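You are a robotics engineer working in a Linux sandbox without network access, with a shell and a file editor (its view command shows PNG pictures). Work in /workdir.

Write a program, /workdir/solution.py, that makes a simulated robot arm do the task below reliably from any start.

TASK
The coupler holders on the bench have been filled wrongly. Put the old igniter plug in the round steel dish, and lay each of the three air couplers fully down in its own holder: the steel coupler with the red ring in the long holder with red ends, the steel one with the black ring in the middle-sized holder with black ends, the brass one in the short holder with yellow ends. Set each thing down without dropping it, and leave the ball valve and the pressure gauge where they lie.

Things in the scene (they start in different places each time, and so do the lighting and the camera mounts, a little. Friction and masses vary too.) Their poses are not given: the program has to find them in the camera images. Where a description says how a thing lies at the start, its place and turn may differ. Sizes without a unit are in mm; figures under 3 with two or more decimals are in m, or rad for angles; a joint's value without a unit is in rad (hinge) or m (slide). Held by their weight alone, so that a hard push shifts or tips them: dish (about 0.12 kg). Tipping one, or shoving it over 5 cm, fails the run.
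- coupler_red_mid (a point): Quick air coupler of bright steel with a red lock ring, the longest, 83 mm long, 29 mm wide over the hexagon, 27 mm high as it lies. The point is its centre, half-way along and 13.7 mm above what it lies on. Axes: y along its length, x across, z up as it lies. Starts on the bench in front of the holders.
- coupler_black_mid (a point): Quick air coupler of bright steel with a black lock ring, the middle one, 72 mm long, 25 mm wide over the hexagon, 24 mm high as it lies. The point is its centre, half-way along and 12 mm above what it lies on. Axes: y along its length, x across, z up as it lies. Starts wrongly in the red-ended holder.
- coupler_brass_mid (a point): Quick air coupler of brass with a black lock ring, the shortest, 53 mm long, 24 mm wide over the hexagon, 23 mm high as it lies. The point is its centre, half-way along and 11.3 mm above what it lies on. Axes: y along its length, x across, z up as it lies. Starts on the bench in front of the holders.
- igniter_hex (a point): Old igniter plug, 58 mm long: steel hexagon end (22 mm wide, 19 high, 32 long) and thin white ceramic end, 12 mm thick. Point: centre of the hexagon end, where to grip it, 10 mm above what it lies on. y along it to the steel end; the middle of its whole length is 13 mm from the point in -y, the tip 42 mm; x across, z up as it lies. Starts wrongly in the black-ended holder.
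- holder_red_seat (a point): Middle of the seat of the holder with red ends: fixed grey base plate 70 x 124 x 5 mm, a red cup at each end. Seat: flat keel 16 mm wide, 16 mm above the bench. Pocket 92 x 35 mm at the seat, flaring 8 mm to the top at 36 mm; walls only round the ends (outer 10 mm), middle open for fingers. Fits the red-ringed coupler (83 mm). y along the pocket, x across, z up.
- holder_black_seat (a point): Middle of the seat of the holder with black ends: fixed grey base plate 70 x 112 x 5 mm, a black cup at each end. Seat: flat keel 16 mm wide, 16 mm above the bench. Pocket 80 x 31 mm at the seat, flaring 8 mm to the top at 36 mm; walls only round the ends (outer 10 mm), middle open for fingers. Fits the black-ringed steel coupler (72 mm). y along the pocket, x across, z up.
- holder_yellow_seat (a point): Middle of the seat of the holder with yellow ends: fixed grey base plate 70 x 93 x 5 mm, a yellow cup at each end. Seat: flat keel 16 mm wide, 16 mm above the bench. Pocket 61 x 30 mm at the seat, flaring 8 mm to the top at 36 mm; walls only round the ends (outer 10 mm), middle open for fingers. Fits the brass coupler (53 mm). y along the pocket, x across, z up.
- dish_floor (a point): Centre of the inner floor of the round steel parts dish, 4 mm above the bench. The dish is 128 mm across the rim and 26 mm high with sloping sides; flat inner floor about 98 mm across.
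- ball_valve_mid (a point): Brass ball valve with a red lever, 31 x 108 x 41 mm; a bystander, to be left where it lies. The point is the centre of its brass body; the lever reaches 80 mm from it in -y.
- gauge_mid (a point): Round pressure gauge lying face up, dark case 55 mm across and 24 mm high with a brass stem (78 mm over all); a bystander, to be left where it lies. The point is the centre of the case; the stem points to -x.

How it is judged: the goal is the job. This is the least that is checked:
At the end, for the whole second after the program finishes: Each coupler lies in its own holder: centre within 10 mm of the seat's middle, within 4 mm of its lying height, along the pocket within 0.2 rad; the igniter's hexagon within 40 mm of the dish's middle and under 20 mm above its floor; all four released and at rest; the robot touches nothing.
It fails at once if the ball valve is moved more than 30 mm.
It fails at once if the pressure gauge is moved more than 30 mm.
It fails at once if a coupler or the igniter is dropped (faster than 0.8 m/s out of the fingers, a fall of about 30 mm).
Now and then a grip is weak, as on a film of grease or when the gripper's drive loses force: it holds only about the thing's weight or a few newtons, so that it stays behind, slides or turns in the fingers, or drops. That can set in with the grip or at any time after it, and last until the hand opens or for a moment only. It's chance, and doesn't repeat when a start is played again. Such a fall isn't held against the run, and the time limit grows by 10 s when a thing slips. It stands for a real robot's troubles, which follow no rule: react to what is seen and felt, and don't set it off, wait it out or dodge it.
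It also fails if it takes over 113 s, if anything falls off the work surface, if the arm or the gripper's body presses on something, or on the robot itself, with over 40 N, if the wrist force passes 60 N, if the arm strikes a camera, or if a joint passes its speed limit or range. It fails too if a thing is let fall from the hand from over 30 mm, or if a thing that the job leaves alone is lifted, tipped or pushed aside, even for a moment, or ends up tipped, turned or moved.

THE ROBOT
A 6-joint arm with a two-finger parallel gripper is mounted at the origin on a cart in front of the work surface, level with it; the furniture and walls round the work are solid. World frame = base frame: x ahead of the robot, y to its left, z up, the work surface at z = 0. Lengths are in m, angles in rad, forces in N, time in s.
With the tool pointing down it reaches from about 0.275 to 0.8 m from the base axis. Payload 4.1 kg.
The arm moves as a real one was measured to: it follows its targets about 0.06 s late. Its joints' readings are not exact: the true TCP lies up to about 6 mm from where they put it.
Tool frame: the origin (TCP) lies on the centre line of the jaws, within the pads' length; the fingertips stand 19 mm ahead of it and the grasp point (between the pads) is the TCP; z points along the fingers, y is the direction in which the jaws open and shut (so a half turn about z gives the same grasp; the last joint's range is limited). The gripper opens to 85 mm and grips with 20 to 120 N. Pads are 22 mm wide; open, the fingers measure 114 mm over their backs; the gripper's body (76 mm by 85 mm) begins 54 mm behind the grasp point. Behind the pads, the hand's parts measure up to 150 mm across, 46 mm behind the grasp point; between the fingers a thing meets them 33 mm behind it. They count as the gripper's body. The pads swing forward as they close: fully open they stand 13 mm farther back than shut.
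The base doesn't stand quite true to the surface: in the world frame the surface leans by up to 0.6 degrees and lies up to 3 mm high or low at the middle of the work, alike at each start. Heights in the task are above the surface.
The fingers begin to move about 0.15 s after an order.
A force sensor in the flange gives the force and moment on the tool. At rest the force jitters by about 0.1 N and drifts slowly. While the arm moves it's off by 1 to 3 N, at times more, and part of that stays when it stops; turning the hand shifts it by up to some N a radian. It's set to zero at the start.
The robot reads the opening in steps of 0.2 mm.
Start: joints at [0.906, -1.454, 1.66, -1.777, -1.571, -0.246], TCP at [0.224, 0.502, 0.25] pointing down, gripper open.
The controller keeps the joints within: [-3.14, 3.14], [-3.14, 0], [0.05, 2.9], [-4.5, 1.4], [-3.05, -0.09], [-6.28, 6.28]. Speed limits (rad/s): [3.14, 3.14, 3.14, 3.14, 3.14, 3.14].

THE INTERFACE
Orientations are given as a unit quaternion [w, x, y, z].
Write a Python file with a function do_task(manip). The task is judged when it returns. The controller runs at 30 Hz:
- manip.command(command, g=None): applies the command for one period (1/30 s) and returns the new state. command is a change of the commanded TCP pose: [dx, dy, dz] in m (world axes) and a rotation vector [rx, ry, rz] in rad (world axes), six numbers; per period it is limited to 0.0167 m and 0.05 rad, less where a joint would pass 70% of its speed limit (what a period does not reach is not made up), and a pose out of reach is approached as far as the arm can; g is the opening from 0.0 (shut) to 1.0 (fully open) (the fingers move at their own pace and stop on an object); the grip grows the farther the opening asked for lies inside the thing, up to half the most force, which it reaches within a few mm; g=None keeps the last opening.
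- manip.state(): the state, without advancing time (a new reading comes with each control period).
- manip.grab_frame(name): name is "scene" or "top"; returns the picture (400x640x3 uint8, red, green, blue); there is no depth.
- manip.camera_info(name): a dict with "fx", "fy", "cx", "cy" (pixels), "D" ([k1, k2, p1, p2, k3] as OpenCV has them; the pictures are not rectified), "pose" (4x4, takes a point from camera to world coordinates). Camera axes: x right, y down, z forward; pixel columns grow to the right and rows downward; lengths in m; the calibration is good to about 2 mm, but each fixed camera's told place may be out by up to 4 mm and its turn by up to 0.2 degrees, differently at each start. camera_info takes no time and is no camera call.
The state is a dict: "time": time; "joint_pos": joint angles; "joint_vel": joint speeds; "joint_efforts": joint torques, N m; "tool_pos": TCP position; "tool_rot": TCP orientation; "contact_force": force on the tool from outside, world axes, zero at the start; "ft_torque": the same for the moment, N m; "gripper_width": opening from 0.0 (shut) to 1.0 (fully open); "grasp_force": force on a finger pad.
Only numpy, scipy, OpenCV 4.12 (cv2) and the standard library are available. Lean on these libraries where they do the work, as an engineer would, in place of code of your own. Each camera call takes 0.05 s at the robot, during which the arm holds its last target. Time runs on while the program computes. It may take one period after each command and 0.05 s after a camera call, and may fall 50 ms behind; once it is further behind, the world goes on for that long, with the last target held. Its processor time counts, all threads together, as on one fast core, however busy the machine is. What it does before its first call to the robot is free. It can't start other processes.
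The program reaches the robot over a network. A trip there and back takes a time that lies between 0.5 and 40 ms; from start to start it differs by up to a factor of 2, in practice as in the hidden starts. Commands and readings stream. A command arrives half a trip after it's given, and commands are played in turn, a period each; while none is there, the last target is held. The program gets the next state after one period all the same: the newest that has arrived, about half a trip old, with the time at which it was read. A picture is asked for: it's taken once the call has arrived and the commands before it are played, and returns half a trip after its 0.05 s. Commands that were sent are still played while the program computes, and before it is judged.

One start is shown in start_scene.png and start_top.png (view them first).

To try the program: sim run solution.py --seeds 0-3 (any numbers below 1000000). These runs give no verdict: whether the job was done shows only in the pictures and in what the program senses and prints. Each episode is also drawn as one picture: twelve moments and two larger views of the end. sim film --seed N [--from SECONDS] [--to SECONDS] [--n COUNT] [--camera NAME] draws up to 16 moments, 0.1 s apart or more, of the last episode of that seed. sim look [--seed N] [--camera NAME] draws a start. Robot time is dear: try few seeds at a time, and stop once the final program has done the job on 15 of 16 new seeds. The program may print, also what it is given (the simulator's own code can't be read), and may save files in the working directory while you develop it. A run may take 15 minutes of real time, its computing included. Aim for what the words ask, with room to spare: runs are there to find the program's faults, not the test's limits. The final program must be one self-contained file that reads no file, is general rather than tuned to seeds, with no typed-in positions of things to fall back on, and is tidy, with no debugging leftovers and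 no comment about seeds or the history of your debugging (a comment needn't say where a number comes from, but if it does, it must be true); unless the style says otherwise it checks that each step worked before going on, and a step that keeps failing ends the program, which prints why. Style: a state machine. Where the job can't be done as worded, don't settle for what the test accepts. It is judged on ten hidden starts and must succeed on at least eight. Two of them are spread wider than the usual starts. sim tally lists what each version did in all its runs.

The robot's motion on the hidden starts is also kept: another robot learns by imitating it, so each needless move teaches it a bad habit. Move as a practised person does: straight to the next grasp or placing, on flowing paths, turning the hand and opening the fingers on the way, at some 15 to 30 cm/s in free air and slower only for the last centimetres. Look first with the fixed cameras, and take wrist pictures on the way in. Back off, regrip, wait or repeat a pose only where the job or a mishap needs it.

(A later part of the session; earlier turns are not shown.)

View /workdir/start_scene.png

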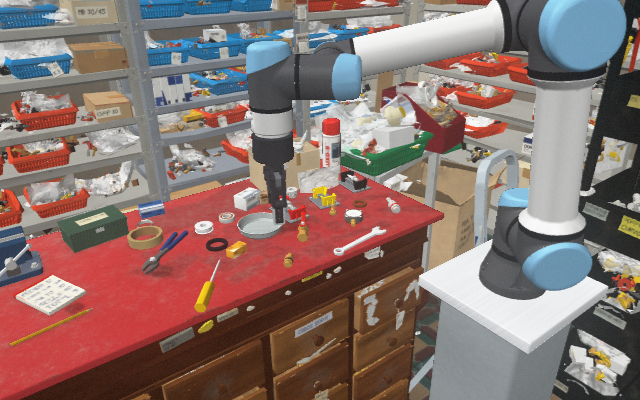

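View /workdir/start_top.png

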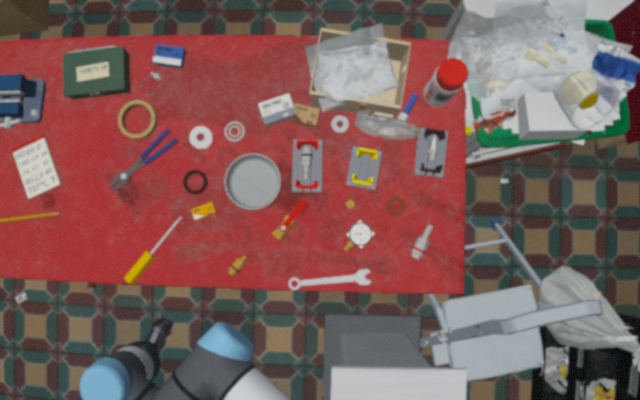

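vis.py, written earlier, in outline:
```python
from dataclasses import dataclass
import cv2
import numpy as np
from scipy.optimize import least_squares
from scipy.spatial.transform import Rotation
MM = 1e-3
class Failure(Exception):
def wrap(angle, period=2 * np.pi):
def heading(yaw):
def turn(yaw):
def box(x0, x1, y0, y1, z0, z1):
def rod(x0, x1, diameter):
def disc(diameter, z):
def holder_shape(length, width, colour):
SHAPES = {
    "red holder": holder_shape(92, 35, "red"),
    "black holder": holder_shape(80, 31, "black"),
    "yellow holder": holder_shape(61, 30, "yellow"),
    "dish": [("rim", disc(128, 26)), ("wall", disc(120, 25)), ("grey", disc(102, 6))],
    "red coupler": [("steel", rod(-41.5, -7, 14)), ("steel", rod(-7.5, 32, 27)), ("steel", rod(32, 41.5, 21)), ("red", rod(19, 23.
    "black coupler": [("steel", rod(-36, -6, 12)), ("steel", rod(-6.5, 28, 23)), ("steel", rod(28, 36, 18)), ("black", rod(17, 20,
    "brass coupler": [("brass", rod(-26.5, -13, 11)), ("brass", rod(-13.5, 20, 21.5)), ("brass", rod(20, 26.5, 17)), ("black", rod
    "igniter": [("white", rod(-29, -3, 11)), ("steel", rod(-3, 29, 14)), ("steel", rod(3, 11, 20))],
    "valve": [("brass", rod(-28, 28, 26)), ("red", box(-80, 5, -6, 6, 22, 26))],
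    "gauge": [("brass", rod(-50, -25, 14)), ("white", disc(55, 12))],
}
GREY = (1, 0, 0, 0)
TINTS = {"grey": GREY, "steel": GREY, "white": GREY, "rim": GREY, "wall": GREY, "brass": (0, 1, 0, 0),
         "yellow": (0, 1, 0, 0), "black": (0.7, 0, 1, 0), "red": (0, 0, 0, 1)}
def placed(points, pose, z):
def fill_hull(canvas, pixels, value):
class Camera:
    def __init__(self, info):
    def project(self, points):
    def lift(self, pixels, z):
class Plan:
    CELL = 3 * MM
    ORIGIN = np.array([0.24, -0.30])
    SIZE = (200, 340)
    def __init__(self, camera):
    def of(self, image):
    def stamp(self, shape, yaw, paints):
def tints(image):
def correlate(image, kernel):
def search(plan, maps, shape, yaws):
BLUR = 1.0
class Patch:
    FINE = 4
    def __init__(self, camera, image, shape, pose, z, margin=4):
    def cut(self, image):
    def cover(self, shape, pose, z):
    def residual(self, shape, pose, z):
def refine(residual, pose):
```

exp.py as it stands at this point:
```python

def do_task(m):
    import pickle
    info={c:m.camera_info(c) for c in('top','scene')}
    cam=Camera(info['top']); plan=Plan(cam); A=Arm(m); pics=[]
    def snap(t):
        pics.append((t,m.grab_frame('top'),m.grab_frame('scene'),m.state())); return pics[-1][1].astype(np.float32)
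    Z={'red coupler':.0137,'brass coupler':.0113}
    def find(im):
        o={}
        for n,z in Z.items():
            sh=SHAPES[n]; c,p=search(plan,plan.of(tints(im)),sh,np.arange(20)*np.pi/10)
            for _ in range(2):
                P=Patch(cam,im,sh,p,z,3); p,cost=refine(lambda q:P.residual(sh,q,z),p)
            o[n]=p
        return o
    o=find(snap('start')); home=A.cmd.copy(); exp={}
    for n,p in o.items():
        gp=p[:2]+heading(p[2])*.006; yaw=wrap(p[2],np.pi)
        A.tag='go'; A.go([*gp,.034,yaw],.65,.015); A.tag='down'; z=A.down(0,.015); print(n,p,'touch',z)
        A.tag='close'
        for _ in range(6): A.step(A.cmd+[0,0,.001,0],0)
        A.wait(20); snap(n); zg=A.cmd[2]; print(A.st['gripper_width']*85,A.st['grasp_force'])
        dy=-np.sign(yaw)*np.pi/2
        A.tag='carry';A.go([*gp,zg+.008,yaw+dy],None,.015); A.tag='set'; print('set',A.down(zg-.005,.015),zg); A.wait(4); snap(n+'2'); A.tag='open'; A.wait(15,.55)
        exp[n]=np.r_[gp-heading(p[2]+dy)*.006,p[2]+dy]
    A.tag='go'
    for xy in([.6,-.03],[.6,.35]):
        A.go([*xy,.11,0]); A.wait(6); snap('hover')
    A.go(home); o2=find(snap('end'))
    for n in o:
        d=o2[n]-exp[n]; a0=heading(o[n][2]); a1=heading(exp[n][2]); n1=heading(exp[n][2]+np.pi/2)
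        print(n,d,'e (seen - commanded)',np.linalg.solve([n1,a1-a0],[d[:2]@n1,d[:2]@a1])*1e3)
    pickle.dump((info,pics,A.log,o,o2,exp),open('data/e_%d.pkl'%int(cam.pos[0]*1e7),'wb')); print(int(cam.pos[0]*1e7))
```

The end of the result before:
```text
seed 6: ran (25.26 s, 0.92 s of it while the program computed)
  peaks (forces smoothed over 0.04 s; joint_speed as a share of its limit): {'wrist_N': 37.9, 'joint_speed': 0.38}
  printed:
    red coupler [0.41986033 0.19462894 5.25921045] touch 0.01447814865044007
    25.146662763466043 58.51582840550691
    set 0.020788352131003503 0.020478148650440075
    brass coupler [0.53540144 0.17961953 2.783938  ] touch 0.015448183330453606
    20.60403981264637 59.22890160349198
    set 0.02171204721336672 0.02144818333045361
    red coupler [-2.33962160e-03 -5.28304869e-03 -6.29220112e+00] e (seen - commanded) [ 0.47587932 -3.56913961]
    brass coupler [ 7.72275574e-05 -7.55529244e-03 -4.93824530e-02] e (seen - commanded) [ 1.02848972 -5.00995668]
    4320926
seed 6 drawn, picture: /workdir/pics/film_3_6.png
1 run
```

```bash
cd /workdir; cat > a1.py <<'E'
import pickle,numpy as np,cv2,sys
from vis import *
np.set_printoptions(precision=2,suppress=True,linewidth=200)
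info,pics,log,o,o2,exp=pickle.load(open('data/e_4320926.pkl','rb'))
seen=0;last=''
for i,(t,p,s) in enumerate(log[:260]):
    if t in('go','carry') and i%5: continue
    print(t,'%.2f'%s['time'],p[:3]*1e3,(s['tool_pos']-p[:3])*1e3,s['contact_force'],'%.1f %.1f'%(s['gripper_width']*85,s['grasp_force']))
cam=Camera(info['top']); ims=[]
for t,a,b,s in pics:
    a=a[...,::-1].copy()
    for h in(0,.3,.35,.4): cv2.circle(a,tuple(cam.project(s['tool_pos']+[0,0,h])[0].astype(int)),1,(0,255,0),-1)
    ims.append(a)
cv2.imwrite('pics/a.png',np.vstack([np.hstack(ims[1:4]),np.hstack(ims[4:7]),np.hstack([pics[i][2][...,::-1] for i in(1,3,5)])]))
E
python3 a1.py
```

View /workdir/pics/a.png

View /workdir/pics/film_3_6.png

```text
go 0.68 [223.86 502.14 250.18] [-0.22  0.33  0.13] [-0.01 -0.09  0.07] 85.0 0.0
go 0.85 [230.67 491.44 245.9 ] [-4.78  7.51  3.01] [-0.73  1.13  0.69] 84.5 0.0
go 1.02 [247.22 465.46 235.5 ] [-10.01  15.76   6.3 ] [-0.66  1.29  0.5 ] 62.5 0.0
go 1.18 [269.61 430.3  221.42] [-11.72  18.48   7.39] [0.81 0.18 1.28] 55.3 0.0
go 1.35 [287.19 402.7  210.37] [-8.94 14.02  5.62] [ 2.12 -0.69 -0.05] 55.3 0.0
go 1.52 [302.22 379.11 200.92] [-7.83 12.3   4.94] [ 1.38 -2.59  0.9 ] 55.3 0.0
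go 1.68 [316.07 357.36 192.21] [-7.3  11.5   4.62] [ 1.22 -2.27 -0.47] 55.3 0.0
go 1.85 [329.4  336.43 183.83] [-7.09 11.14  4.47] [ 1.63 -2.56  0.75] 55.3 0.0
go 2.02 [342.64 315.65 175.51] [-7.1  11.13  4.44] [ 2.23 -2.48 -0.48] 55.3 0.0
go 2.18 [356.19 294.36 166.99] [-7.31 11.51  4.61] [ 2.37 -3.67 -1.24] 55.3 0.0
go 2.35 [370.6  271.74 157.93] [-7.86 12.36  4.93] [ 1.47 -3.94  0.29] 55.3 0.0
go 2.52 [386.78 246.34 147.73] [-8.94 14.06  5.65] [ 2.73 -6.05  0.63] 55.3 0.0
go 2.68 [406.14 215.95 130.12] [-10.68  17.03  11.22] [ 0.81 -5.15  0.55] 55.3 0.0
go 2.85 [421.36 192.04  94.6 ] [-6.42 10.61 21.36] [ 0.62 -7.48  1.02] 55.3 0.0
go 3.02 [422.98 189.5   56.21] [ 0.06 -0.09 18.63] [ 0.22 -7.1  -0.9 ] 55.3 0.0
go 3.18 [422.98 189.5   36.55] [-0.24 -0.09  8.08] [ 0.97 -5.76  0.45] 55.3 0.0
down 3.28 [422.98 189.5   33.5 ] [-0.26 -0.07  2.37] [ 0.44 -6.98 -0.62] 55.3 0.0
down 3.32 [422.98 189.5   33.  ] [-0.16 -0.05  1.51] [ 0.71 -6.77 -0.44] 55.3 0.0
down 3.35 [422.98 189.5   32.5 ] [-0.19 -0.04  1.19] [ 0.52 -6.57 -0.08] 55.3 0.0
down 3.38 [422.98 189.5   32.  ] [-0.15 -0.    1.13] [ 0.43 -6.96  0.09] 55.3 0.0
down 3.42 [422.98 189.5   31.5 ] [-0.09 -0.02  1.18] [ 0.35 -6.67  0.43] 55.3 0.0
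down 3.45 [422.98 189.5   31.  ] [-0.05  0.    1.26] [ 0.43 -6.8   0.34] 55.3 0.0
down 3.48 [422.98 189.5   30.5 ] [-0.03  0.01  1.29] [ 0.55 -6.73  0.29] 55.3 0.0
down 3.52 [422.98 189.5   30.  ] [-0.03  0.02  1.3 ] [ 0.76 -7.07  0.08] 55.3 0.0
down 3.55 [422.98 189.5   29.5 ] [-0.02  0.01  1.32] [ 0.66 -7.18 -0.03] 55.3 0.0
down 3.58 [422.98 189.5   29.  ] [-0.03  0.03  1.34] [ 0.33 -6.99  0.36] 55.3 0.0
down 3.62 [422.98 189.5   28.5 ] [-0.03  0.02  1.32] [ 0.41 -6.93  0.27] 55.3 0.0
down 3.65 [422.98 189.5   28.  ] [-0.02  0.01  1.32] [ 0.38 -6.99 -0.1 ] 55.3 0.0
down 3.68 [422.98 189.5   27.5 ] [-0.02  0.02  1.33] [ 0.   -6.73  0.08] 55.3 0.0
down 3.72 [422.98 189.5   27.  ] [-0.01 -0.    1.33] [ 0.04 -6.64 -0.01] 55.3 0.0
down 3.75 [422.98 189.5   26.5 ] [-0.02  0.01  1.32] [ 0.29 -7.    0.09] 55.3 0.0
down 3.78 [422.98 189.5   26.  ] [-0.03  0.01  1.32] [ 0.04 -6.71  0.13] 55.3 0.0
down 3.82 [422.98 189.5   25.5 ] [-0.01  0.01  1.35] [ 0.35 -7.04  0.18] 55.3 0.0
down 3.85 [422.98 189.5   25.  ] [-0.03  0.01  1.33] [ 0.21 -6.65 -0.32] 55.3 0.0
down 3.88 [422.98 189.5   24.5 ] [-0.01  0.01  1.34] [ 0.33 -6.63 -0.05] 55.3 0.0
down 3.92 [422.98 189.5   24.  ] [-0.01  0.03  1.34] [ 0.44 -6.34 -0.1 ] 55.3 0.0
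down 3.95 [422.98 189.5   23.5 ] [-0.02  0.    1.32] [ 0.58 -6.41 -0.23] 55.3 0.0
down 3.98 [422.98 189.5   23.  ] [-0.03  0.01  1.32] [ 0.36 -6.44 -0.35] 55.3 0.0
down 4.02 [422.98 189.5   22.5 ] [-0.01  0.02  1.33] [ 0.46 -6.72 -0.09] 55.3 0.0
down 4.05 [422.98 189.5   22.  ] [ 0.   -0.01  1.36] [ 0.47 -6.56  0.12] 55.3 0.0
down 4.08 [422.98 189.5   21.5 ] [-0.02  0.01  1.34] [ 0.17 -6.74  0.34] 55.3 0.0
down 4.12 [422.98 189.5   21.  ] [-0.02  0.02  1.33] [ 0.4  -6.62  0.18] 55.3 0.0
down 4.15 [422.98 189.5   20.5 ] [-0.01  0.    1.34] [ 0.75 -6.7  -0.02] 55.3 0.0
down 4.18 [422.98 189.5   20.  ] [-0.01  0.02  1.33] [ 0.56 -6.67  0.21] 55.3 0.0
down 4.22 [422.98 189.5   19.5 ] [-0.02 -0.    1.33] [ 0.62 -6.71  0.3 ] 55.3 0.0
down 4.25 [422.98 189.5   19.  ] [-0.04  0.02  1.33] [ 0.74 -6.6   0.15] 55.3 0.0
down 4.28 [422.98 189.5   18.5 ] [-0.02  0.02  1.32] [ 0.54 -6.34  0.13] 55.3 0.0
down 4.32 [422.98 189.5   18.  ] [-0.01  0.02  1.35] [ 0.4  -6.83  0.37] 55.3 0.0
down 4.35 [422.98 189.5   17.5 ] [-0.01  0.02  1.34] [ 0.36 -6.34  0.28] 55.3 0.0
down 4.38 [422.98 189.5   17.  ] [-0.02 -0.    1.32] [ 0.48 -6.63  0.26] 55.3 0.0
down 4.42 [422.98 189.5   16.5 ] [-0.03  0.02  1.32] [ 0.26 -6.64  0.04] 55.3 0.0
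down 4.45 [422.98 189.5   16.  ] [-0.02  0.01  1.33] [ 0.55 -6.47 -0.04] 55.3 0.0
down 4.48 [422.98 189.5   15.5 ] [0.01 0.   1.35] [ 0.41 -6.98 -0.2 ] 55.3 0.0
down 4.52 [422.98 189.5   15.  ] [-0.    0.01  1.34] [ 0.29 -7.21  0.02] 55.3 0.0
down 4.55 [422.98 189.5   14.5 ] [-0.02  0.01  1.33] [ 0.17 -6.87  0.33] 55.3 0.0
down 4.58 [422.98 189.5   14.  ] [0.02 0.   1.36] [ 0.41 -7.01  0.63] 55.3 0.0
down 4.62 [422.98 189.5   13.5 ] [-0.01 -0.    1.32] [ 0.29 -6.99  0.37] 55.3 0.0
down 4.65 [422.98 189.5   13.  ] [0.11 0.06 1.48] [-6.83 -8.09 17.3 ] 55.3 8.6
down 4.68 [422.98 189.5   14.48] [ 0.28  0.08 -0.19] [-15.54 -10.32  33.66] 55.3 16.8
close 4.72 [422.98 189.5   15.48] [ 0.32  0.12 -1.3 ] [-20.66 -11.06  44.47] 55.3 22.5
close 4.75 [422.98 189.5   16.48] [ 0.17  0.08 -1.92] [-7.97 -9.47 12.4 ] 55.3 6.2
close 4.78 [422.98 189.5   17.48] [-0.    0.05 -2.37] [-0.02 -7.22 -0.01] 55.3 0.0
close 4.82 [422.98 189.5   18.48] [-0.01  0.02 -2.52] [ 0.52 -6.46  0.12] 55.3 0.0
close 4.85 [422.98 189.5   19.48] [-0.01  0.01 -2.61] [ 0.42 -6.49 -0.08] 55.3 0.0
close 4.88 [422.98 189.5   20.48] [ 0.    0.03 -2.63] [ 0.49 -6.27 -0.31] 54.7 0.0
close 4.92 [422.98 189.5   20.48] [-0.02  0.02 -1.66] [ 0.61 -6.63 -0.46] 50.6 0.0
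close 4.95 [422.98 189.5   20.48] [-0.02  0.01 -0.71] [ 0.22 -6.62  0.2 ] 45.8 0.0
close 4.98 [422.98 189.5   20.48] [ 0.08  0.03 -0.1 ] [ 0.3  -6.95 -0.02] 40.9 0.0
close 5.02 [422.98 189.5   20.48] [0.07 0.03 0.07] [-0.05 -6.7   0.18] 35.9 0.0
close 5.05 [422.98 189.5   20.48] [0.07 0.03 0.1 ] [ 0.06 -6.71 -0.15] 30.8 0.0
close 5.08 [422.98 189.5   20.48] [0.09 0.01 0.1 ] [-3.34 -7.22 15.25] 26.1 31.9
close 5.12 [422.98 189.5   20.48] [0.3  0.07 0.33] [-0.78 -6.72  6.33] 25.1 58.5
close 5.15 [422.98 189.5   20.48] [0.31 0.05 0.34] [-0.45 -6.53  5.8 ] 25.1 58.5
close 5.18 [422.98 189.5   20.48] [0.31 0.08 0.34] [-0.56 -6.65  6.12] 25.1 58.5
close 5.22 [422.98 189.5   20.48] [0.32 0.08 0.36] [-0.44 -6.61  6.09] 25.1 58.5
close 5.25 [422.98 189.5   20.48] [0.31 0.08 0.34] [-0.52 -6.83  6.11] 25.1 58.5
close 5.28 [422.98 189.5   20.48] [0.32 0.07 0.36] [-0.57 -6.84  6.21] 25.1 58.5
close 5.32 [422.98 189.5   20.48] [0.3  0.08 0.35] [-0.32 -6.71  6.12] 25.1 58.5
close 5.35 [422.98 189.5   20.48] [0.32 0.07 0.35] [-0.56 -6.78  6.12] 25.1 58.5
close 5.38 [422.98 189.5   20.48] [0.3  0.07 0.33] [-0.63 -6.66  6.18] 25.1 58.5
close 5.42 [422.98 189.5   20.48] [0.31 0.07 0.34] [-0.71 -6.76  6.13] 25.1 58.5
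close 5.45 [422.98 189.5   20.48] [0.3  0.07 0.33] [-0.47 -6.75  6.12] 25.1 58.5
close 5.48 [422.98 189.5   20.48] [0.31 0.06 0.32] [-0.45 -6.73  6.18] 25.1 58.5
close 5.52 [422.98 189.5   20.48] [0.31 0.08 0.33] [-0.42 -6.69  6.19] 25.1 58.5
close 5.55 [422.98 189.5   20.48] [0.31 0.07 0.35] [-0.54 -6.64  6.24] 25.1 58.5
carry 5.87 [422.98 189.5   26.71] [-0.09  0.02 -5.17] [ 0.59 -6.61 -2.54] 25.1 58.9
carry 6.03 [422.98 189.5   51.96] [ -0.32  -0.07 -16.06] [ 0.54 -6.4  -2.42] 25.1 59.0
carry 6.20 [422.98 189.5   88.27] [ -0.26  -0.05 -18.2 ] [-0.7  -6.1  -0.55] 25.1 59.0
carry 6.37 [422.98 189.5  101.68] [ 0.17  0.05 -6.07] [ 0.58 -6.31 -1.08] 25.1 59.0
carry 6.53 [422.98 189.5  111.54] [-0.04  0.   -5.08] [ 0.91 -6.03 -1.65] 25.1 59.0
carry 6.70 [422.98 189.5  120.33] [-0.07  0.02 -4.7 ] [ 1.89 -4.59 -2.1 ] 25.1 59.0
carry 6.87 [422.98 189.5  121.16] [0.03 0.02 2.61] [ 2.28 -4.84  0.25] 25.1 59.0
carry 7.03 [422.98 189.5  112.41] [-0.04  0.    4.73] [ 1.56 -3.04 -0.94] 25.1 59.0
carry 7.20 [422.98 189.5  102.72] [-0.07 -0.    5.27] [ 2.52 -3.02 -1.32] 25.1 59.0
carry 7.37 [422.98 189.5   89.96] [-0.05  0.    7.39] [ 1.75 -2.17  0.02] 25.1 59.0
carry 7.53 [422.98 189.5   57.35] [ 0.48  0.13 20.59] [ 1.69 -2.11  0.35] 25.1 59.0
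carry 7.70 [422.98 189.5   33.48] [-0.29 -0.03 10.34] [ 1.92 -0.87 -1.27] 25.1 59.0
set 7.83 [422.98 189.5   27.98] [-0.35 -0.05  2.33] [ 1.74 -1.2  -1.98] 25.1 59.0
set 7.87 [422.98 189.5   27.48] [-0.3  -0.04  1.44] [ 1.49 -1.41 -1.03] 25.1 59.0
set 7.90 [422.98 189.5   26.98] [-0.28 -0.03  1.1 ] [ 1.4  -1.59 -1.01] 25.1 59.0
set 7.93 [422.98 189.5   26.48] [-0.23 -0.03  1.07] [ 1.6  -1.64 -0.77] 25.1 59.0
set 7.97 [422.98 189.5   25.98] [-0.19 -0.03  1.09] [ 1.59 -1.52 -0.72] 25.1 59.0
set 8.00 [422.98 189.5   25.48] [-0.14 -0.01  1.17] [ 1.69 -1.65 -0.94] 25.1 59.0
set 8.03 [422.98 189.5   24.98] [-0.13  0.    1.19] [ 1.45 -1.63 -1.16] 25.1 59.0
set 8.07 [422.98 189.5   24.48] [-0.11 -0.01  1.21] [ 1.27 -1.76 -1.24] 25.1 59.0
set 8.10 [422.98 189.5   23.98] [-0.1  -0.01  1.23] [ 1.19 -1.7  -0.8 ] 25.1 59.0
set 8.13 [422.98 189.5   23.48] [-0.12  0.02  1.23] [ 1.22 -1.67 -0.79] 25.1 59.0
set 8.17 [422.98 189.5   22.98] [-0.09  0.02  1.27] [ 1.45 -1.52 -0.85] 25.1 59.0
set 8.20 [422.98 189.5   22.48] [-0.1  -0.    1.24] [ 1.45 -1.82 -0.96] 25.1 59.0
set 8.23 [422.98 189.5   21.98] [-0.11  0.01  1.25] [ 1.72 -1.69 -1.06] 25.1 59.0
set 8.27 [422.98 189.5   21.48] [-0.09 -0.    1.25] [ 1.69 -1.51 -1.16] 25.1 59.0
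set 8.30 [422.98 189.5   20.98] [-0.1  -0.    1.25] [ 1.41 -1.47 -1.37] 25.1 59.0
set 8.33 [422.98 189.5   20.48] [-0.09  0.02  1.26] [ 1.25 -1.37 -0.81] 25.1 59.0
set 8.37 [422.98 189.5   19.98] [-0.1   0.    1.25] [ 1.32 -1.54 -0.87] 25.1 59.0
set 8.40 [422.98 189.5   19.48] [-0.03  0.02  1.31] [-0.84 -2.01 11.69] 25.1 60.4
set 8.43 [422.98 189.5   20.79] [ 0.36  0.03 -0.13] [-1.94 -2.2  19.74] 25.1 61.3
set 8.47 [422.98 189.5   20.79] [ 0.7   0.08 -0.19] [-2.8  -2.53 23.62] 25.1 61.7
set 8.50 [422.98 189.5   20.79] [0.66 0.07 0.09] [ 2.25 -1.18  1.95] 25.1 59.1
set 8.53 [422.98 189.5   20.79] [0.31 0.05 0.16] [ 1.22 -1.32  0.14] 25.1 59.1
set 8.57 [422.98 189.5   20.79] [0.12 0.02 0.12] [ 1.8  -1.07  0.78] 25.1 59.1
open 8.78 [422.98 189.5   20.79] [0.12 0.03 0.12] [ 1.6 -1.3  2.1] 25.1 59.3
open 8.82 [422.98 189.5   20.79] [0.14 0.04 0.13] [ 1.55 -1.21  2.3 ] 25.1 59.3
open 8.85 [422.98 189.5   20.79] [0.11 0.03 0.12] [ 1.68 -1.15  2.23] 25.1 59.3
open 8.88 [422.98 189.5   20.79] [0.13 0.04 0.15] [ 1.52 -1.16  1.97] 25.1 59.3
open 8.92 [422.98 189.5   20.79] [0.12 0.03 0.11] [ 1.75 -1.16  2.17] 25.1 59.3
open 8.95 [422.98 189.5   20.79] [0.12 0.02 0.12] [ 1.59 -0.89 -0.25] 25.8 38.2
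open 8.98 [422.98 189.5   20.79] [-0.    0.02  0.02] [ 1.32 -1.09  0.59] 29.9 0.0
open 9.02 [422.98 189.5   20.79] [-0.01  0.01  0.  ] [ 1.71 -0.96  0.54] 34.7 0.0
open 9.05 [422.98 189.5   20.79] [-0.02  0.    0.  ] [ 1.55 -1.25  0.55] 39.6 0.0
open 9.08 [422.98 189.5   20.79] [-0.01  0.01 -0.  ] [ 1.62 -1.14  0.61] 44.6 0.0
open 9.12 [422.98 189.5   20.79] [-0.03  0.02 -0.01] [ 1.68 -1.12  0.14] 46.6 0.0
open 9.15 [422.98 189.5   20.79] [-0.03  0.03  0.  ] [ 1.51 -1.12  0.25] 46.7 0.0
open 9.18 [422.98 189.5   20.79] [-0.03  0.   -0.01] [ 1.66 -1.29  0.26] 46.7 0.0
open 9.22 [422.98 189.5   20.79] [-0.01  0.    0.01] [ 1.64 -1.08  0.25] 46.7 0.0
open 9.25 [422.98 189.5   20.79] [-0.03  0.02 -0.  ] [ 1.63 -0.99  0.24] 46.7 0.0
go 9.38 [422.98 189.5   26.99] [-0.1  -0.01 -5.2 ] [ 1.99 -1.68 -1.  ] 46.7 0.0
go 9.55 [422.98 189.5   52.09] [ -0.29  -0.03 -15.93] [ 1.57 -1.   -1.02] 55.2 0.0
```

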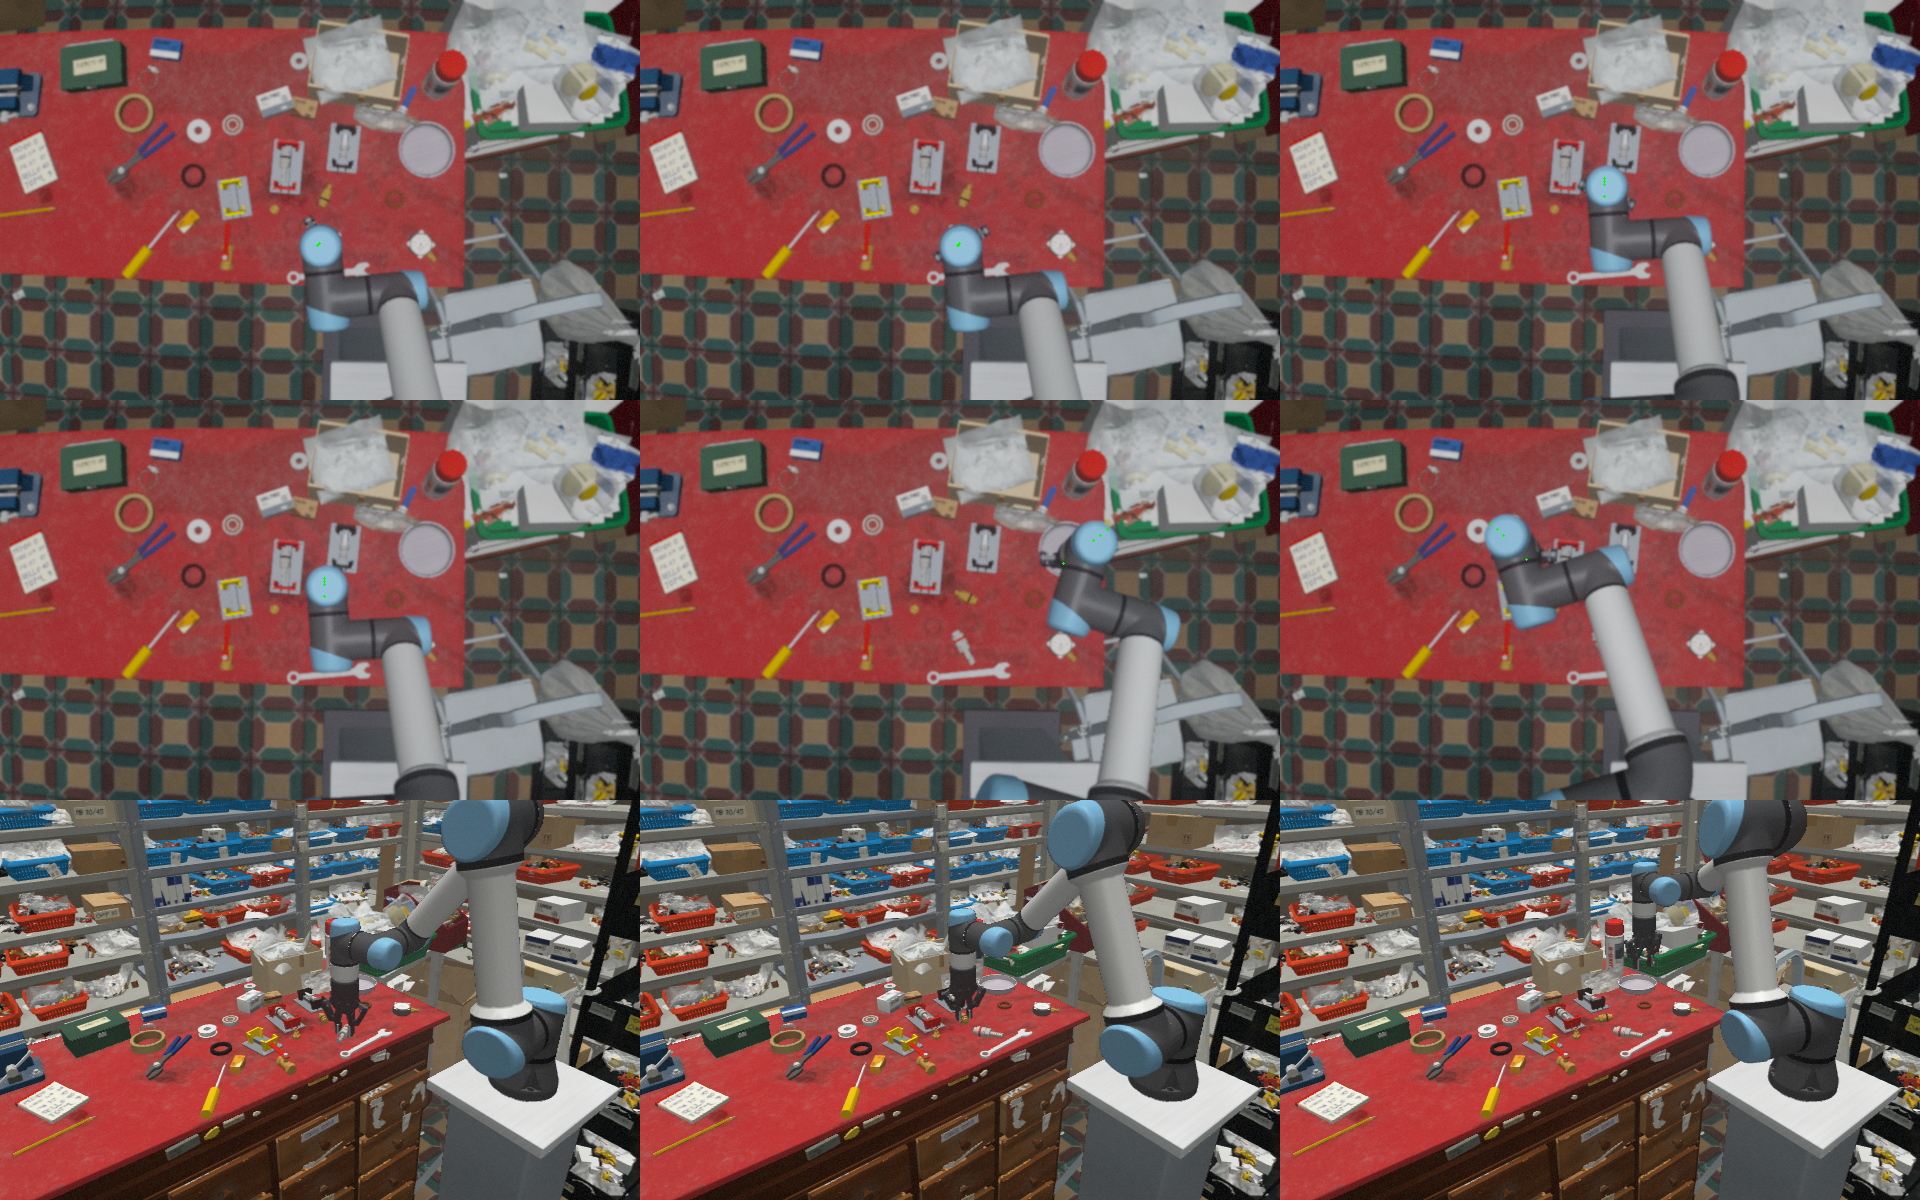

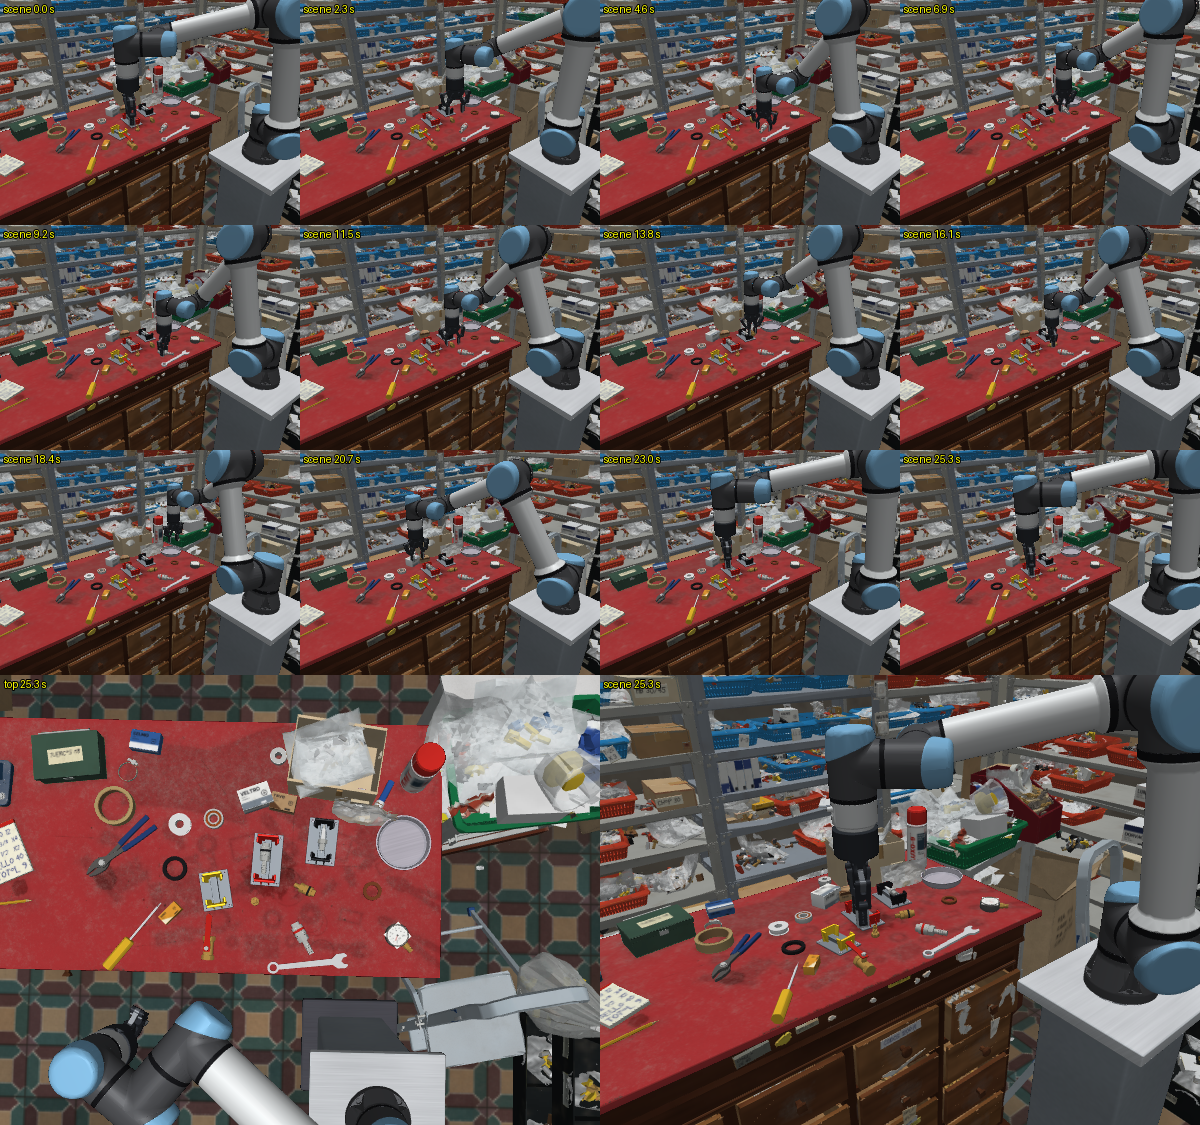

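```bash
cd /workdir; sed -i 's/\.034,yaw\],.65,.015/.024,yaw],.65,.008/; s/A.down(0,.015)/A.down(0,.008)/; s/zg+.008,yaw+dy\],None,.015/zg+.004,yaw+dy],None,.008/; s/zg-.005,.015/zg-.005,.008/' exp.py; cat vis.py arm.py exp.py > e1.py; sim run e1.py --seeds 21,31,17,24
python3 - <<'E'
import pickle,glob
from vis import *
rows=[]
for f in sorted(glob.glob('data/e_*')):
    info,pics,*_=pickle.load(open(f,'rb')); cam=Camera(info['top'])
    rows.append(np.hstack([cv2.resize(cv2.getRectSubPix(a[...,::-1].copy(),(64,64),tuple(cam.project(s['tool_pos']+[0,0,.3])[0])),None,fx=5,fy=5,interpolation=cv2.INTER_CUBIC) for t,a,b,s in [pics[i] for i in(0,1,3,5,6)]]))
cv2.imwrite('pics/a.png',np.vstack(rows[:4]))
E
```

View /workdir/pics/a.png

```text
seed 21: ran (24.52 s, 0.88 s of it while the program computed)
  peaks (forces smoothed over 0.04 s; joint_speed as a share of its limit): {'wrist_N': 24.19, 'joint_speed': 0.55}
  printed:
    red coupler [0.42627482 0.11006269 1.47031742] touch 0.014292218860125605
    25.146662763466043 58.18083897291217
    set 0.02067812186669809 0.02029221886012561
    brass coupler [ 0.4627373  -0.05710139  0.62428412] touch 0.013808800687798401
    20.766276346604215 59.40801683187601
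    set 0.020155131267935063 0.019808800687798406
    red coupler [1.92159726e-03 1.70359574e-03 6.20440403e+00] e (seen - commanded) [3.79983434 1.51423483]
    brass coupler [1.98065306e-03 2.43365753e-03 6.21286357e+00] e (seen - commanded) [ 3.75149215 -0.0244876 ]
    4482653
seed 31: ran (27.52 s, 0.88 s of it while the program computed)
  peaks (forces smoothed over 0.04 s; joint_speed as a share of its limit): {'wrist_N': 15.33, 'joint_speed': 0.56}
  printed:
    red coupler [ 0.46395184 -0.03896922  5.07877844] touch 0.014068297339150633
    25.146662763466043 58.472538026981056
    set 0.020451877537275582 0.020068297339150637
    brass coupler [0.37736593 0.44604647 4.75730191] touch 0.015679701310928166
    20.766276346604215 59.565863066009115
    set 0.02190820575852425 0.02167970131092817
    red coupler [-9.11065228e-05 -3.05739824e-03 -6.28345738e+00] e (seen - commanded) [ 2.5434304  -2.04648624]
    brass coupler [ 6.39085293e-03 -4.63381392e-04 -6.28001351e+00] e (seen - commanded) [ 7.13994633 -0.42971477]
    4178742
seed 17: ran (25.13 s, 0.92 s of it while the program computed)
  peaks (forces smoothed over 0.04 s; joint_speed as a share of its limit): {'wrist_N': 13.72, 'joint_speed': 0.38}
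  printed:
    red coupler [0.38983944 0.33726864 5.36526131] touch 0.015116445016042299
    24.984426229508195 58.57703377841972
    set 0.021506546515468884 0.021116445016042304
    brass coupler [0.44676925 0.0560514  4.94008635] touch 0.014310636617150227
    20.766276346604215 59.354609164001886
    set 0.022812617116134044 0.02031063661715023
    red coupler [-9.92363877e-04 -6.59065014e-04 -6.29256250e+00] e (seen - commanded) [-1.05536207 -0.70724267]
    brass coupler [-6.10252863e-03 -3.78394610e-03 -6.32149653e+00] e (seen - commanded) [-3.85339571 -3.26278648]
    4466687
seed 24: ran (25.18 s, 1.06 s of it while the program computed)
  peaks (forces smoothed over 0.04 s; joint_speed as a share of its limit): {'wrist_N': 11.92, 'joint_speed': 0.38}
  printed:
    red coupler [0.43430282 0.25240472 4.45703331] touch 0.01504865099491968
    24.984426229508195 58.55669364890218
    set 0.02141280678495061 0.021048650994919683
    brass coupler [0.42148025 0.45643555 2.99908961] touch 0.015944024459049917
    20.766276346604215 59.85568866832182
    set 0.022216879195698504 0.021944024459049923
    red coupler [-0.00186834  0.00173468 -0.00773041] e (seen - commanded) [-0.70095501  1.42992973]
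    brass coupler [ 0.00155109  0.00316833 -0.04780405] e (seen - commanded) [1.70523914 4.24272303]
    4489529
seed 17 drawn, picture: /workdir/pics/film_7_17.png
seed 21 drawn, picture: /workdir/pics/film_7_21.png
seed 24 drawn, picture: /workdir/pics/film_7_24.png
seed 31 drawn, picture: /workdir/pics/film_7_31.png
4 run
```

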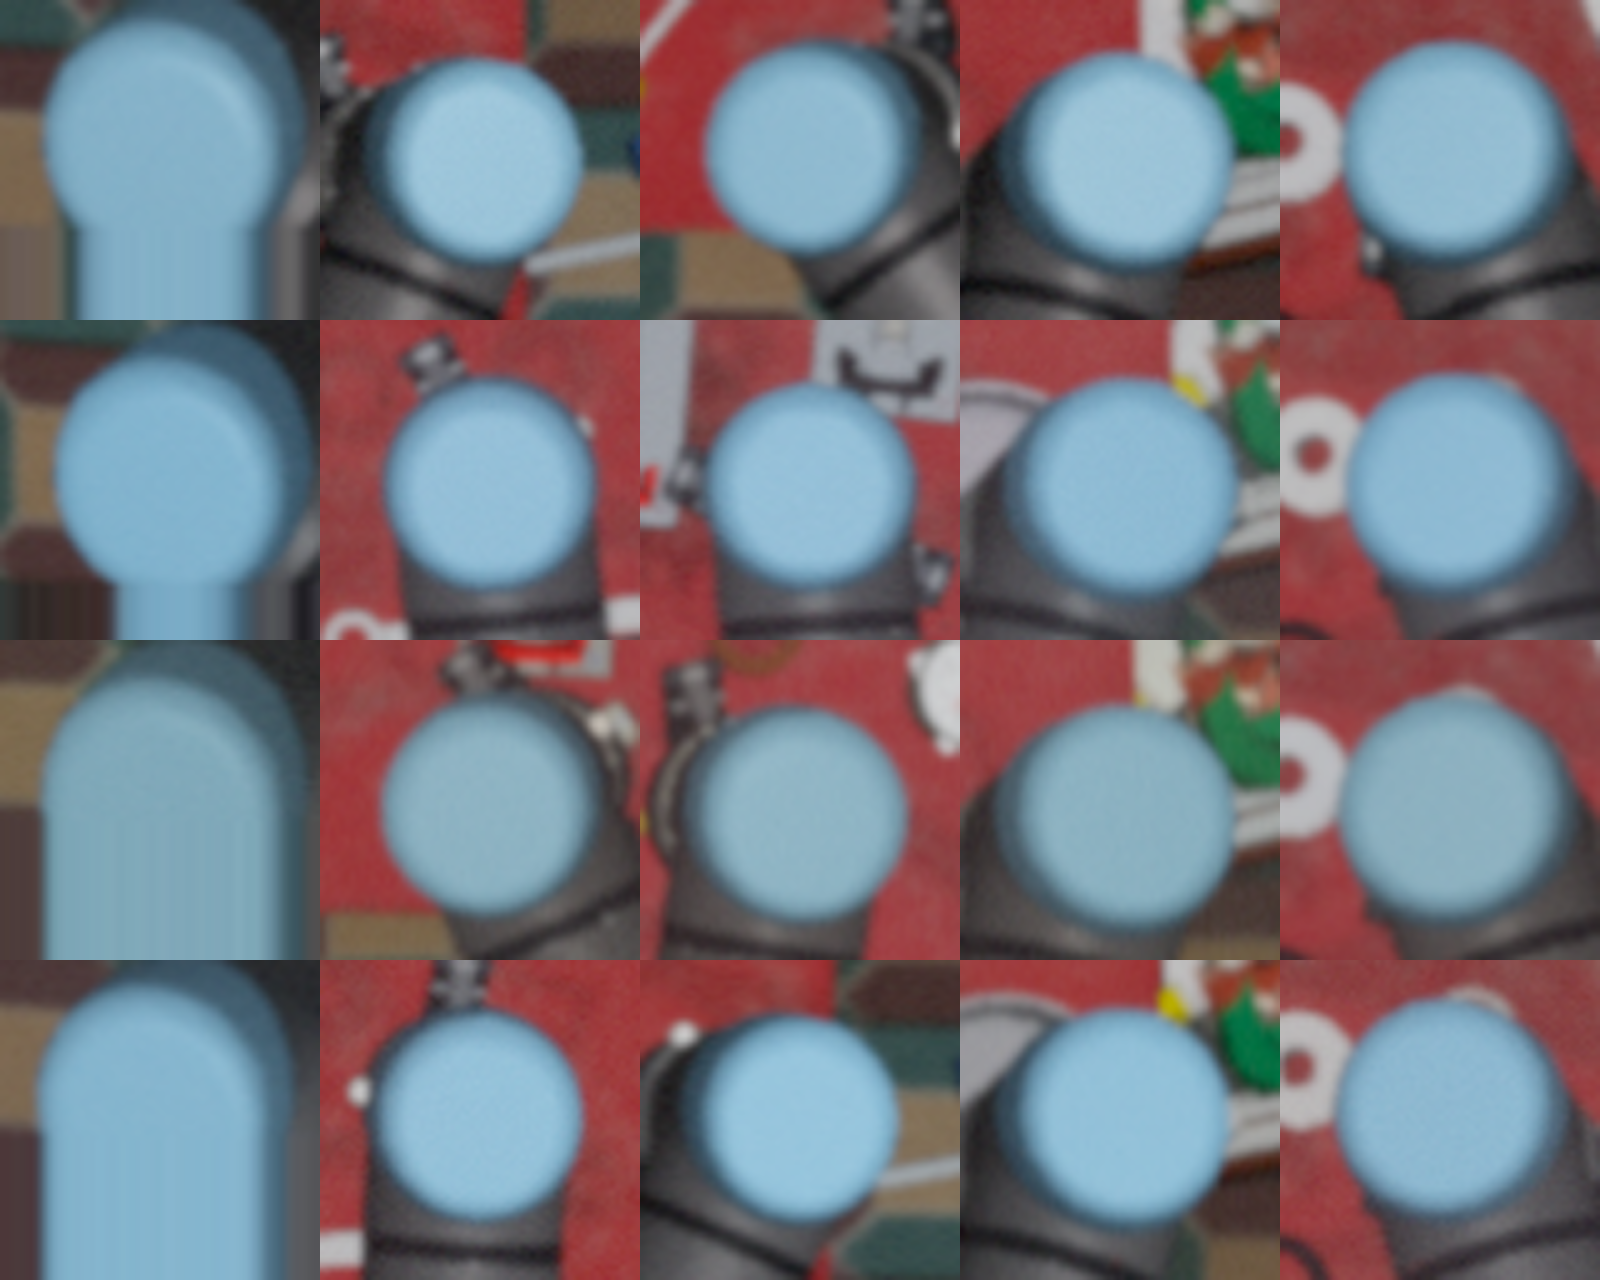

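```bash
cd /workdir; cat > a2.py <<'E'
import pickle,glob
from vis import *
np.set_printoptions(precision=1,suppress=True,linewidth=200)
def cap(cam,image,tcp,h,thr):
    rays=heading(np.arange(48)*np.pi/24).T; radii=np.arange(15,52,.5)*MM; centre=tcp[:2]
    for _ in range(2):
        xy=centre+rays[:,None]*radii[:,None]
        px=cam.project(np.c_[xy.reshape(-1,2),np.full(xy.size//2,tcp[2]+h)]).reshape(xy.shape).astype(np.float32)
        pr=cv2.remap(image,px,None,cv2.INTER_LINEAR); col=np.median(pr[:,0],0)
        off=np.linalg.norm(pr-col,axis=2)/np.linalg.norm(col)
        edge=xy[np.arange(48),(off>thr).argmax(1)]
        f=least_squares(lambda c:(np.linalg.norm(edge-c[:2],axis=1)-c[2])/MM,[*centre,.03],loss='cauchy',f_scale=1.0); centre=f.x[:2]
    return (centre-tcp[:2])/MM,f.x[2]/MM,np.median(abs(f.fun))
D=[pickle.load(open(f,'rb')) for f in sorted(glob.glob('data/e_*'))]
for thr in(.15,.25):
 for h in(.29,.3,.305,.31,.32):
  R=[]
  for info,pics,log,o,o2,exp in D:
    cam=Camera(info['top']); c=[cap(cam,a.astype(np.float32),s['tool_pos'],h,thr) for t,a,b,s in pics[1:7]]
    for k,n in enumerate(o):
        dy=wrap(o2[n][2]-exp[n][2]); d=o2[n][:2]+.006*heading(o2[n][2])-exp[n][:2]-.006*heading(exp[n][2]); a0=heading(o[n][2]); a1=heading(exp[n][2]); n1=heading(exp[n][2]+np.pi/2)
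        e=np.linalg.solve([n1,a1-a0],[d@n1,d@a1])*1e3; R.append(e-c[2*k][0])
        if h==.3: print(o[n][:2]*1e3,e,c[2*k][0],c[2*k+1][0],'res',R[-1],'hover',c[4+k][0],np.array(c[2*k][1:]),np.array(c[4+k][1:]))
  print(thr,h,np.mean(R,0),np.std(R,0).round(2).tolist())
E
python3 a2.py
```

```text
0.15 0.29 [2.6 0.7] [0.67, 1.79]
[464. -39.] [ 2.5 -2. ] [-0.2 -2.6] [-0.1 -2.7] res [2.8 0.6] hover [ 1.1 -4.3] [31.2  0.3] [30.7  0.2]
[377.4 446. ] [ 7.1 -0.4] [ 3.7 -1.8] [ 3.7 -1.8] res [3.4 1.4] hover [ 4.5 -3.3] [32.1  0.1] [31.6  0.1]
[419.9 194.6] [ 0.6 -3.6] [-2.6 -3.4] [-2.5 -3.4] res [ 3.2 -0.2] hover [-1.2 -4.4] [31.6  0.1] [32.2  0.2]
[535.4 179.6] [ 0.6 -5.2] [-1.8 -3.6] [-1.7 -3.7] res [ 2.5 -1.6] hover [ 0.2 -3.2] [31.4  0.2] [31.9  0.2]
[389.8 337.3] [-1.  -0.7] [-3.3 -1.4] [-3.1 -1.2] res [2.3 0.7] hover [-4.3 -3.4] [32.5  0. ] [32.6  0.2]
[446.8  56.1] [-3.6 -3.4] [-5.3 -1.7] [-5.2 -1.7] res [ 1.8 -1.8] hover [-1.2 -2.3] [32.6  0.1] [32.2  0.2]
[426.3 110.1] [3.3 1.1] [ 0.6 -1. ] [ 0.8 -1.1] res [2.7 2.1] hover [ 1.9 -3.6] [32.5  0. ] [32.4  0.1]
[462.7 -57.1] [3.2 0.1] [-0.  -1.8] [ 0.2 -1.8] res [3.2 1.9] hover [ 5.2 -0.9] [32.3  0.2] [32.7  0.2]
[434.3 252.4] [-0.6  1.5] [-2.4  0.4] [-2.2  0.4] res [1.8 1.1] hover [-2.2 -0.7] [32.9  0.2] [32.9  0.2]
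[421.5 456.4] [1.4 4. ] [-0.6  0.7] [-0.5  0.9] res [2.  3.3] hover [-0.1  0. ] [33.3  0.2] [32.9  0.2]
0.15 0.3 [2.6 0.7] [0.57, 1.51]
0.15 0.305 [2.6 0.7] [0.63, 1.95]
0.15 0.31 [2.5 0.7] [0.73, 2.56]
0.15 0.32 [2.5 0.7] [1.03, 4.02]
0.25 0.29 [2.2 0.7] [0.66, 1.72]
[464. -39.] [ 2.5 -2. ] [ 0.2 -2.6] [ 0.4 -2.7] res [2.3 0.6] hover [ 1.6 -4.2] [33.6  0.1] [33.1  0.3]
[377.4 446. ] [ 7.1 -0.4] [ 4.1 -1.5] [ 4.  -1.5] res [3.1 1.1] hover [ 4.8 -3.2] [34.3  0.2] [33.8  0.3]
[419.9 194.6] [ 0.6 -3.6] [-1.9 -3.3] [-1.8 -3.3] res [ 2.5 -0.2] hover [-1.  -4.3] [34.2  0.2] [34.5  0. ]
[535.4 179.6] [ 0.6 -5.2] [-1.1 -3.7] [-1.  -3.7] res [ 1.8 -1.4] hover [ 0.5 -3.3] [34.  0.] [34.2  0.3]
[389.8 337.3] [-1.  -0.7] [-3.1 -1.4] [-2.8 -1.3] res [2.1 0.7] hover [-4.3 -2.9] [34.6  0.2] [34.5  0.1]
[446.8  56.1] [-3.6 -3.4] [-5.1 -1.6] [-4.9 -1.6] res [ 1.5 -1.9] hover [-1.1 -2.5] [34.8  0.2] [34.4  0.2]
[426.3 110.1] [3.3 1.1] [ 1.  -0.8] [ 1.3 -0.8] res [2.3 1.9] hover [ 2.1 -3.2] [34.5  0. ] [34.2  0.3]
[462.7 -57.1] [3.2 0.1] [ 0.4 -1.5] [ 0.4 -1.6] res [2.8 1.6] hover [ 5.3 -0.9] [34.3  0.3] [34.8  0.2]
[434.3 252.4] [-0.6  1.5] [-2.3  0.4] [-2.1  0.5] res [1.7 1.1] hover [-2.1 -0.2] [34.7  0.2] [34.5  0.1]
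[421.5 456.4] [1.4 4. ] [-0.5  0.7] [-0.4  0.8] res [1.9 3.3] hover [ 0.1 -0.1] [35.   0.1] [34.7  0.2]
0.25 0.3 [2.2 0.7] [0.47, 1.46]
0.25 0.305 [2.2 0.7] [0.5, 1.91]
0.25 0.31 [2.2 0.7] [0.63, 2.55]
0.25 0.32 [2.1 0.7] [0.92, 4.02]
```

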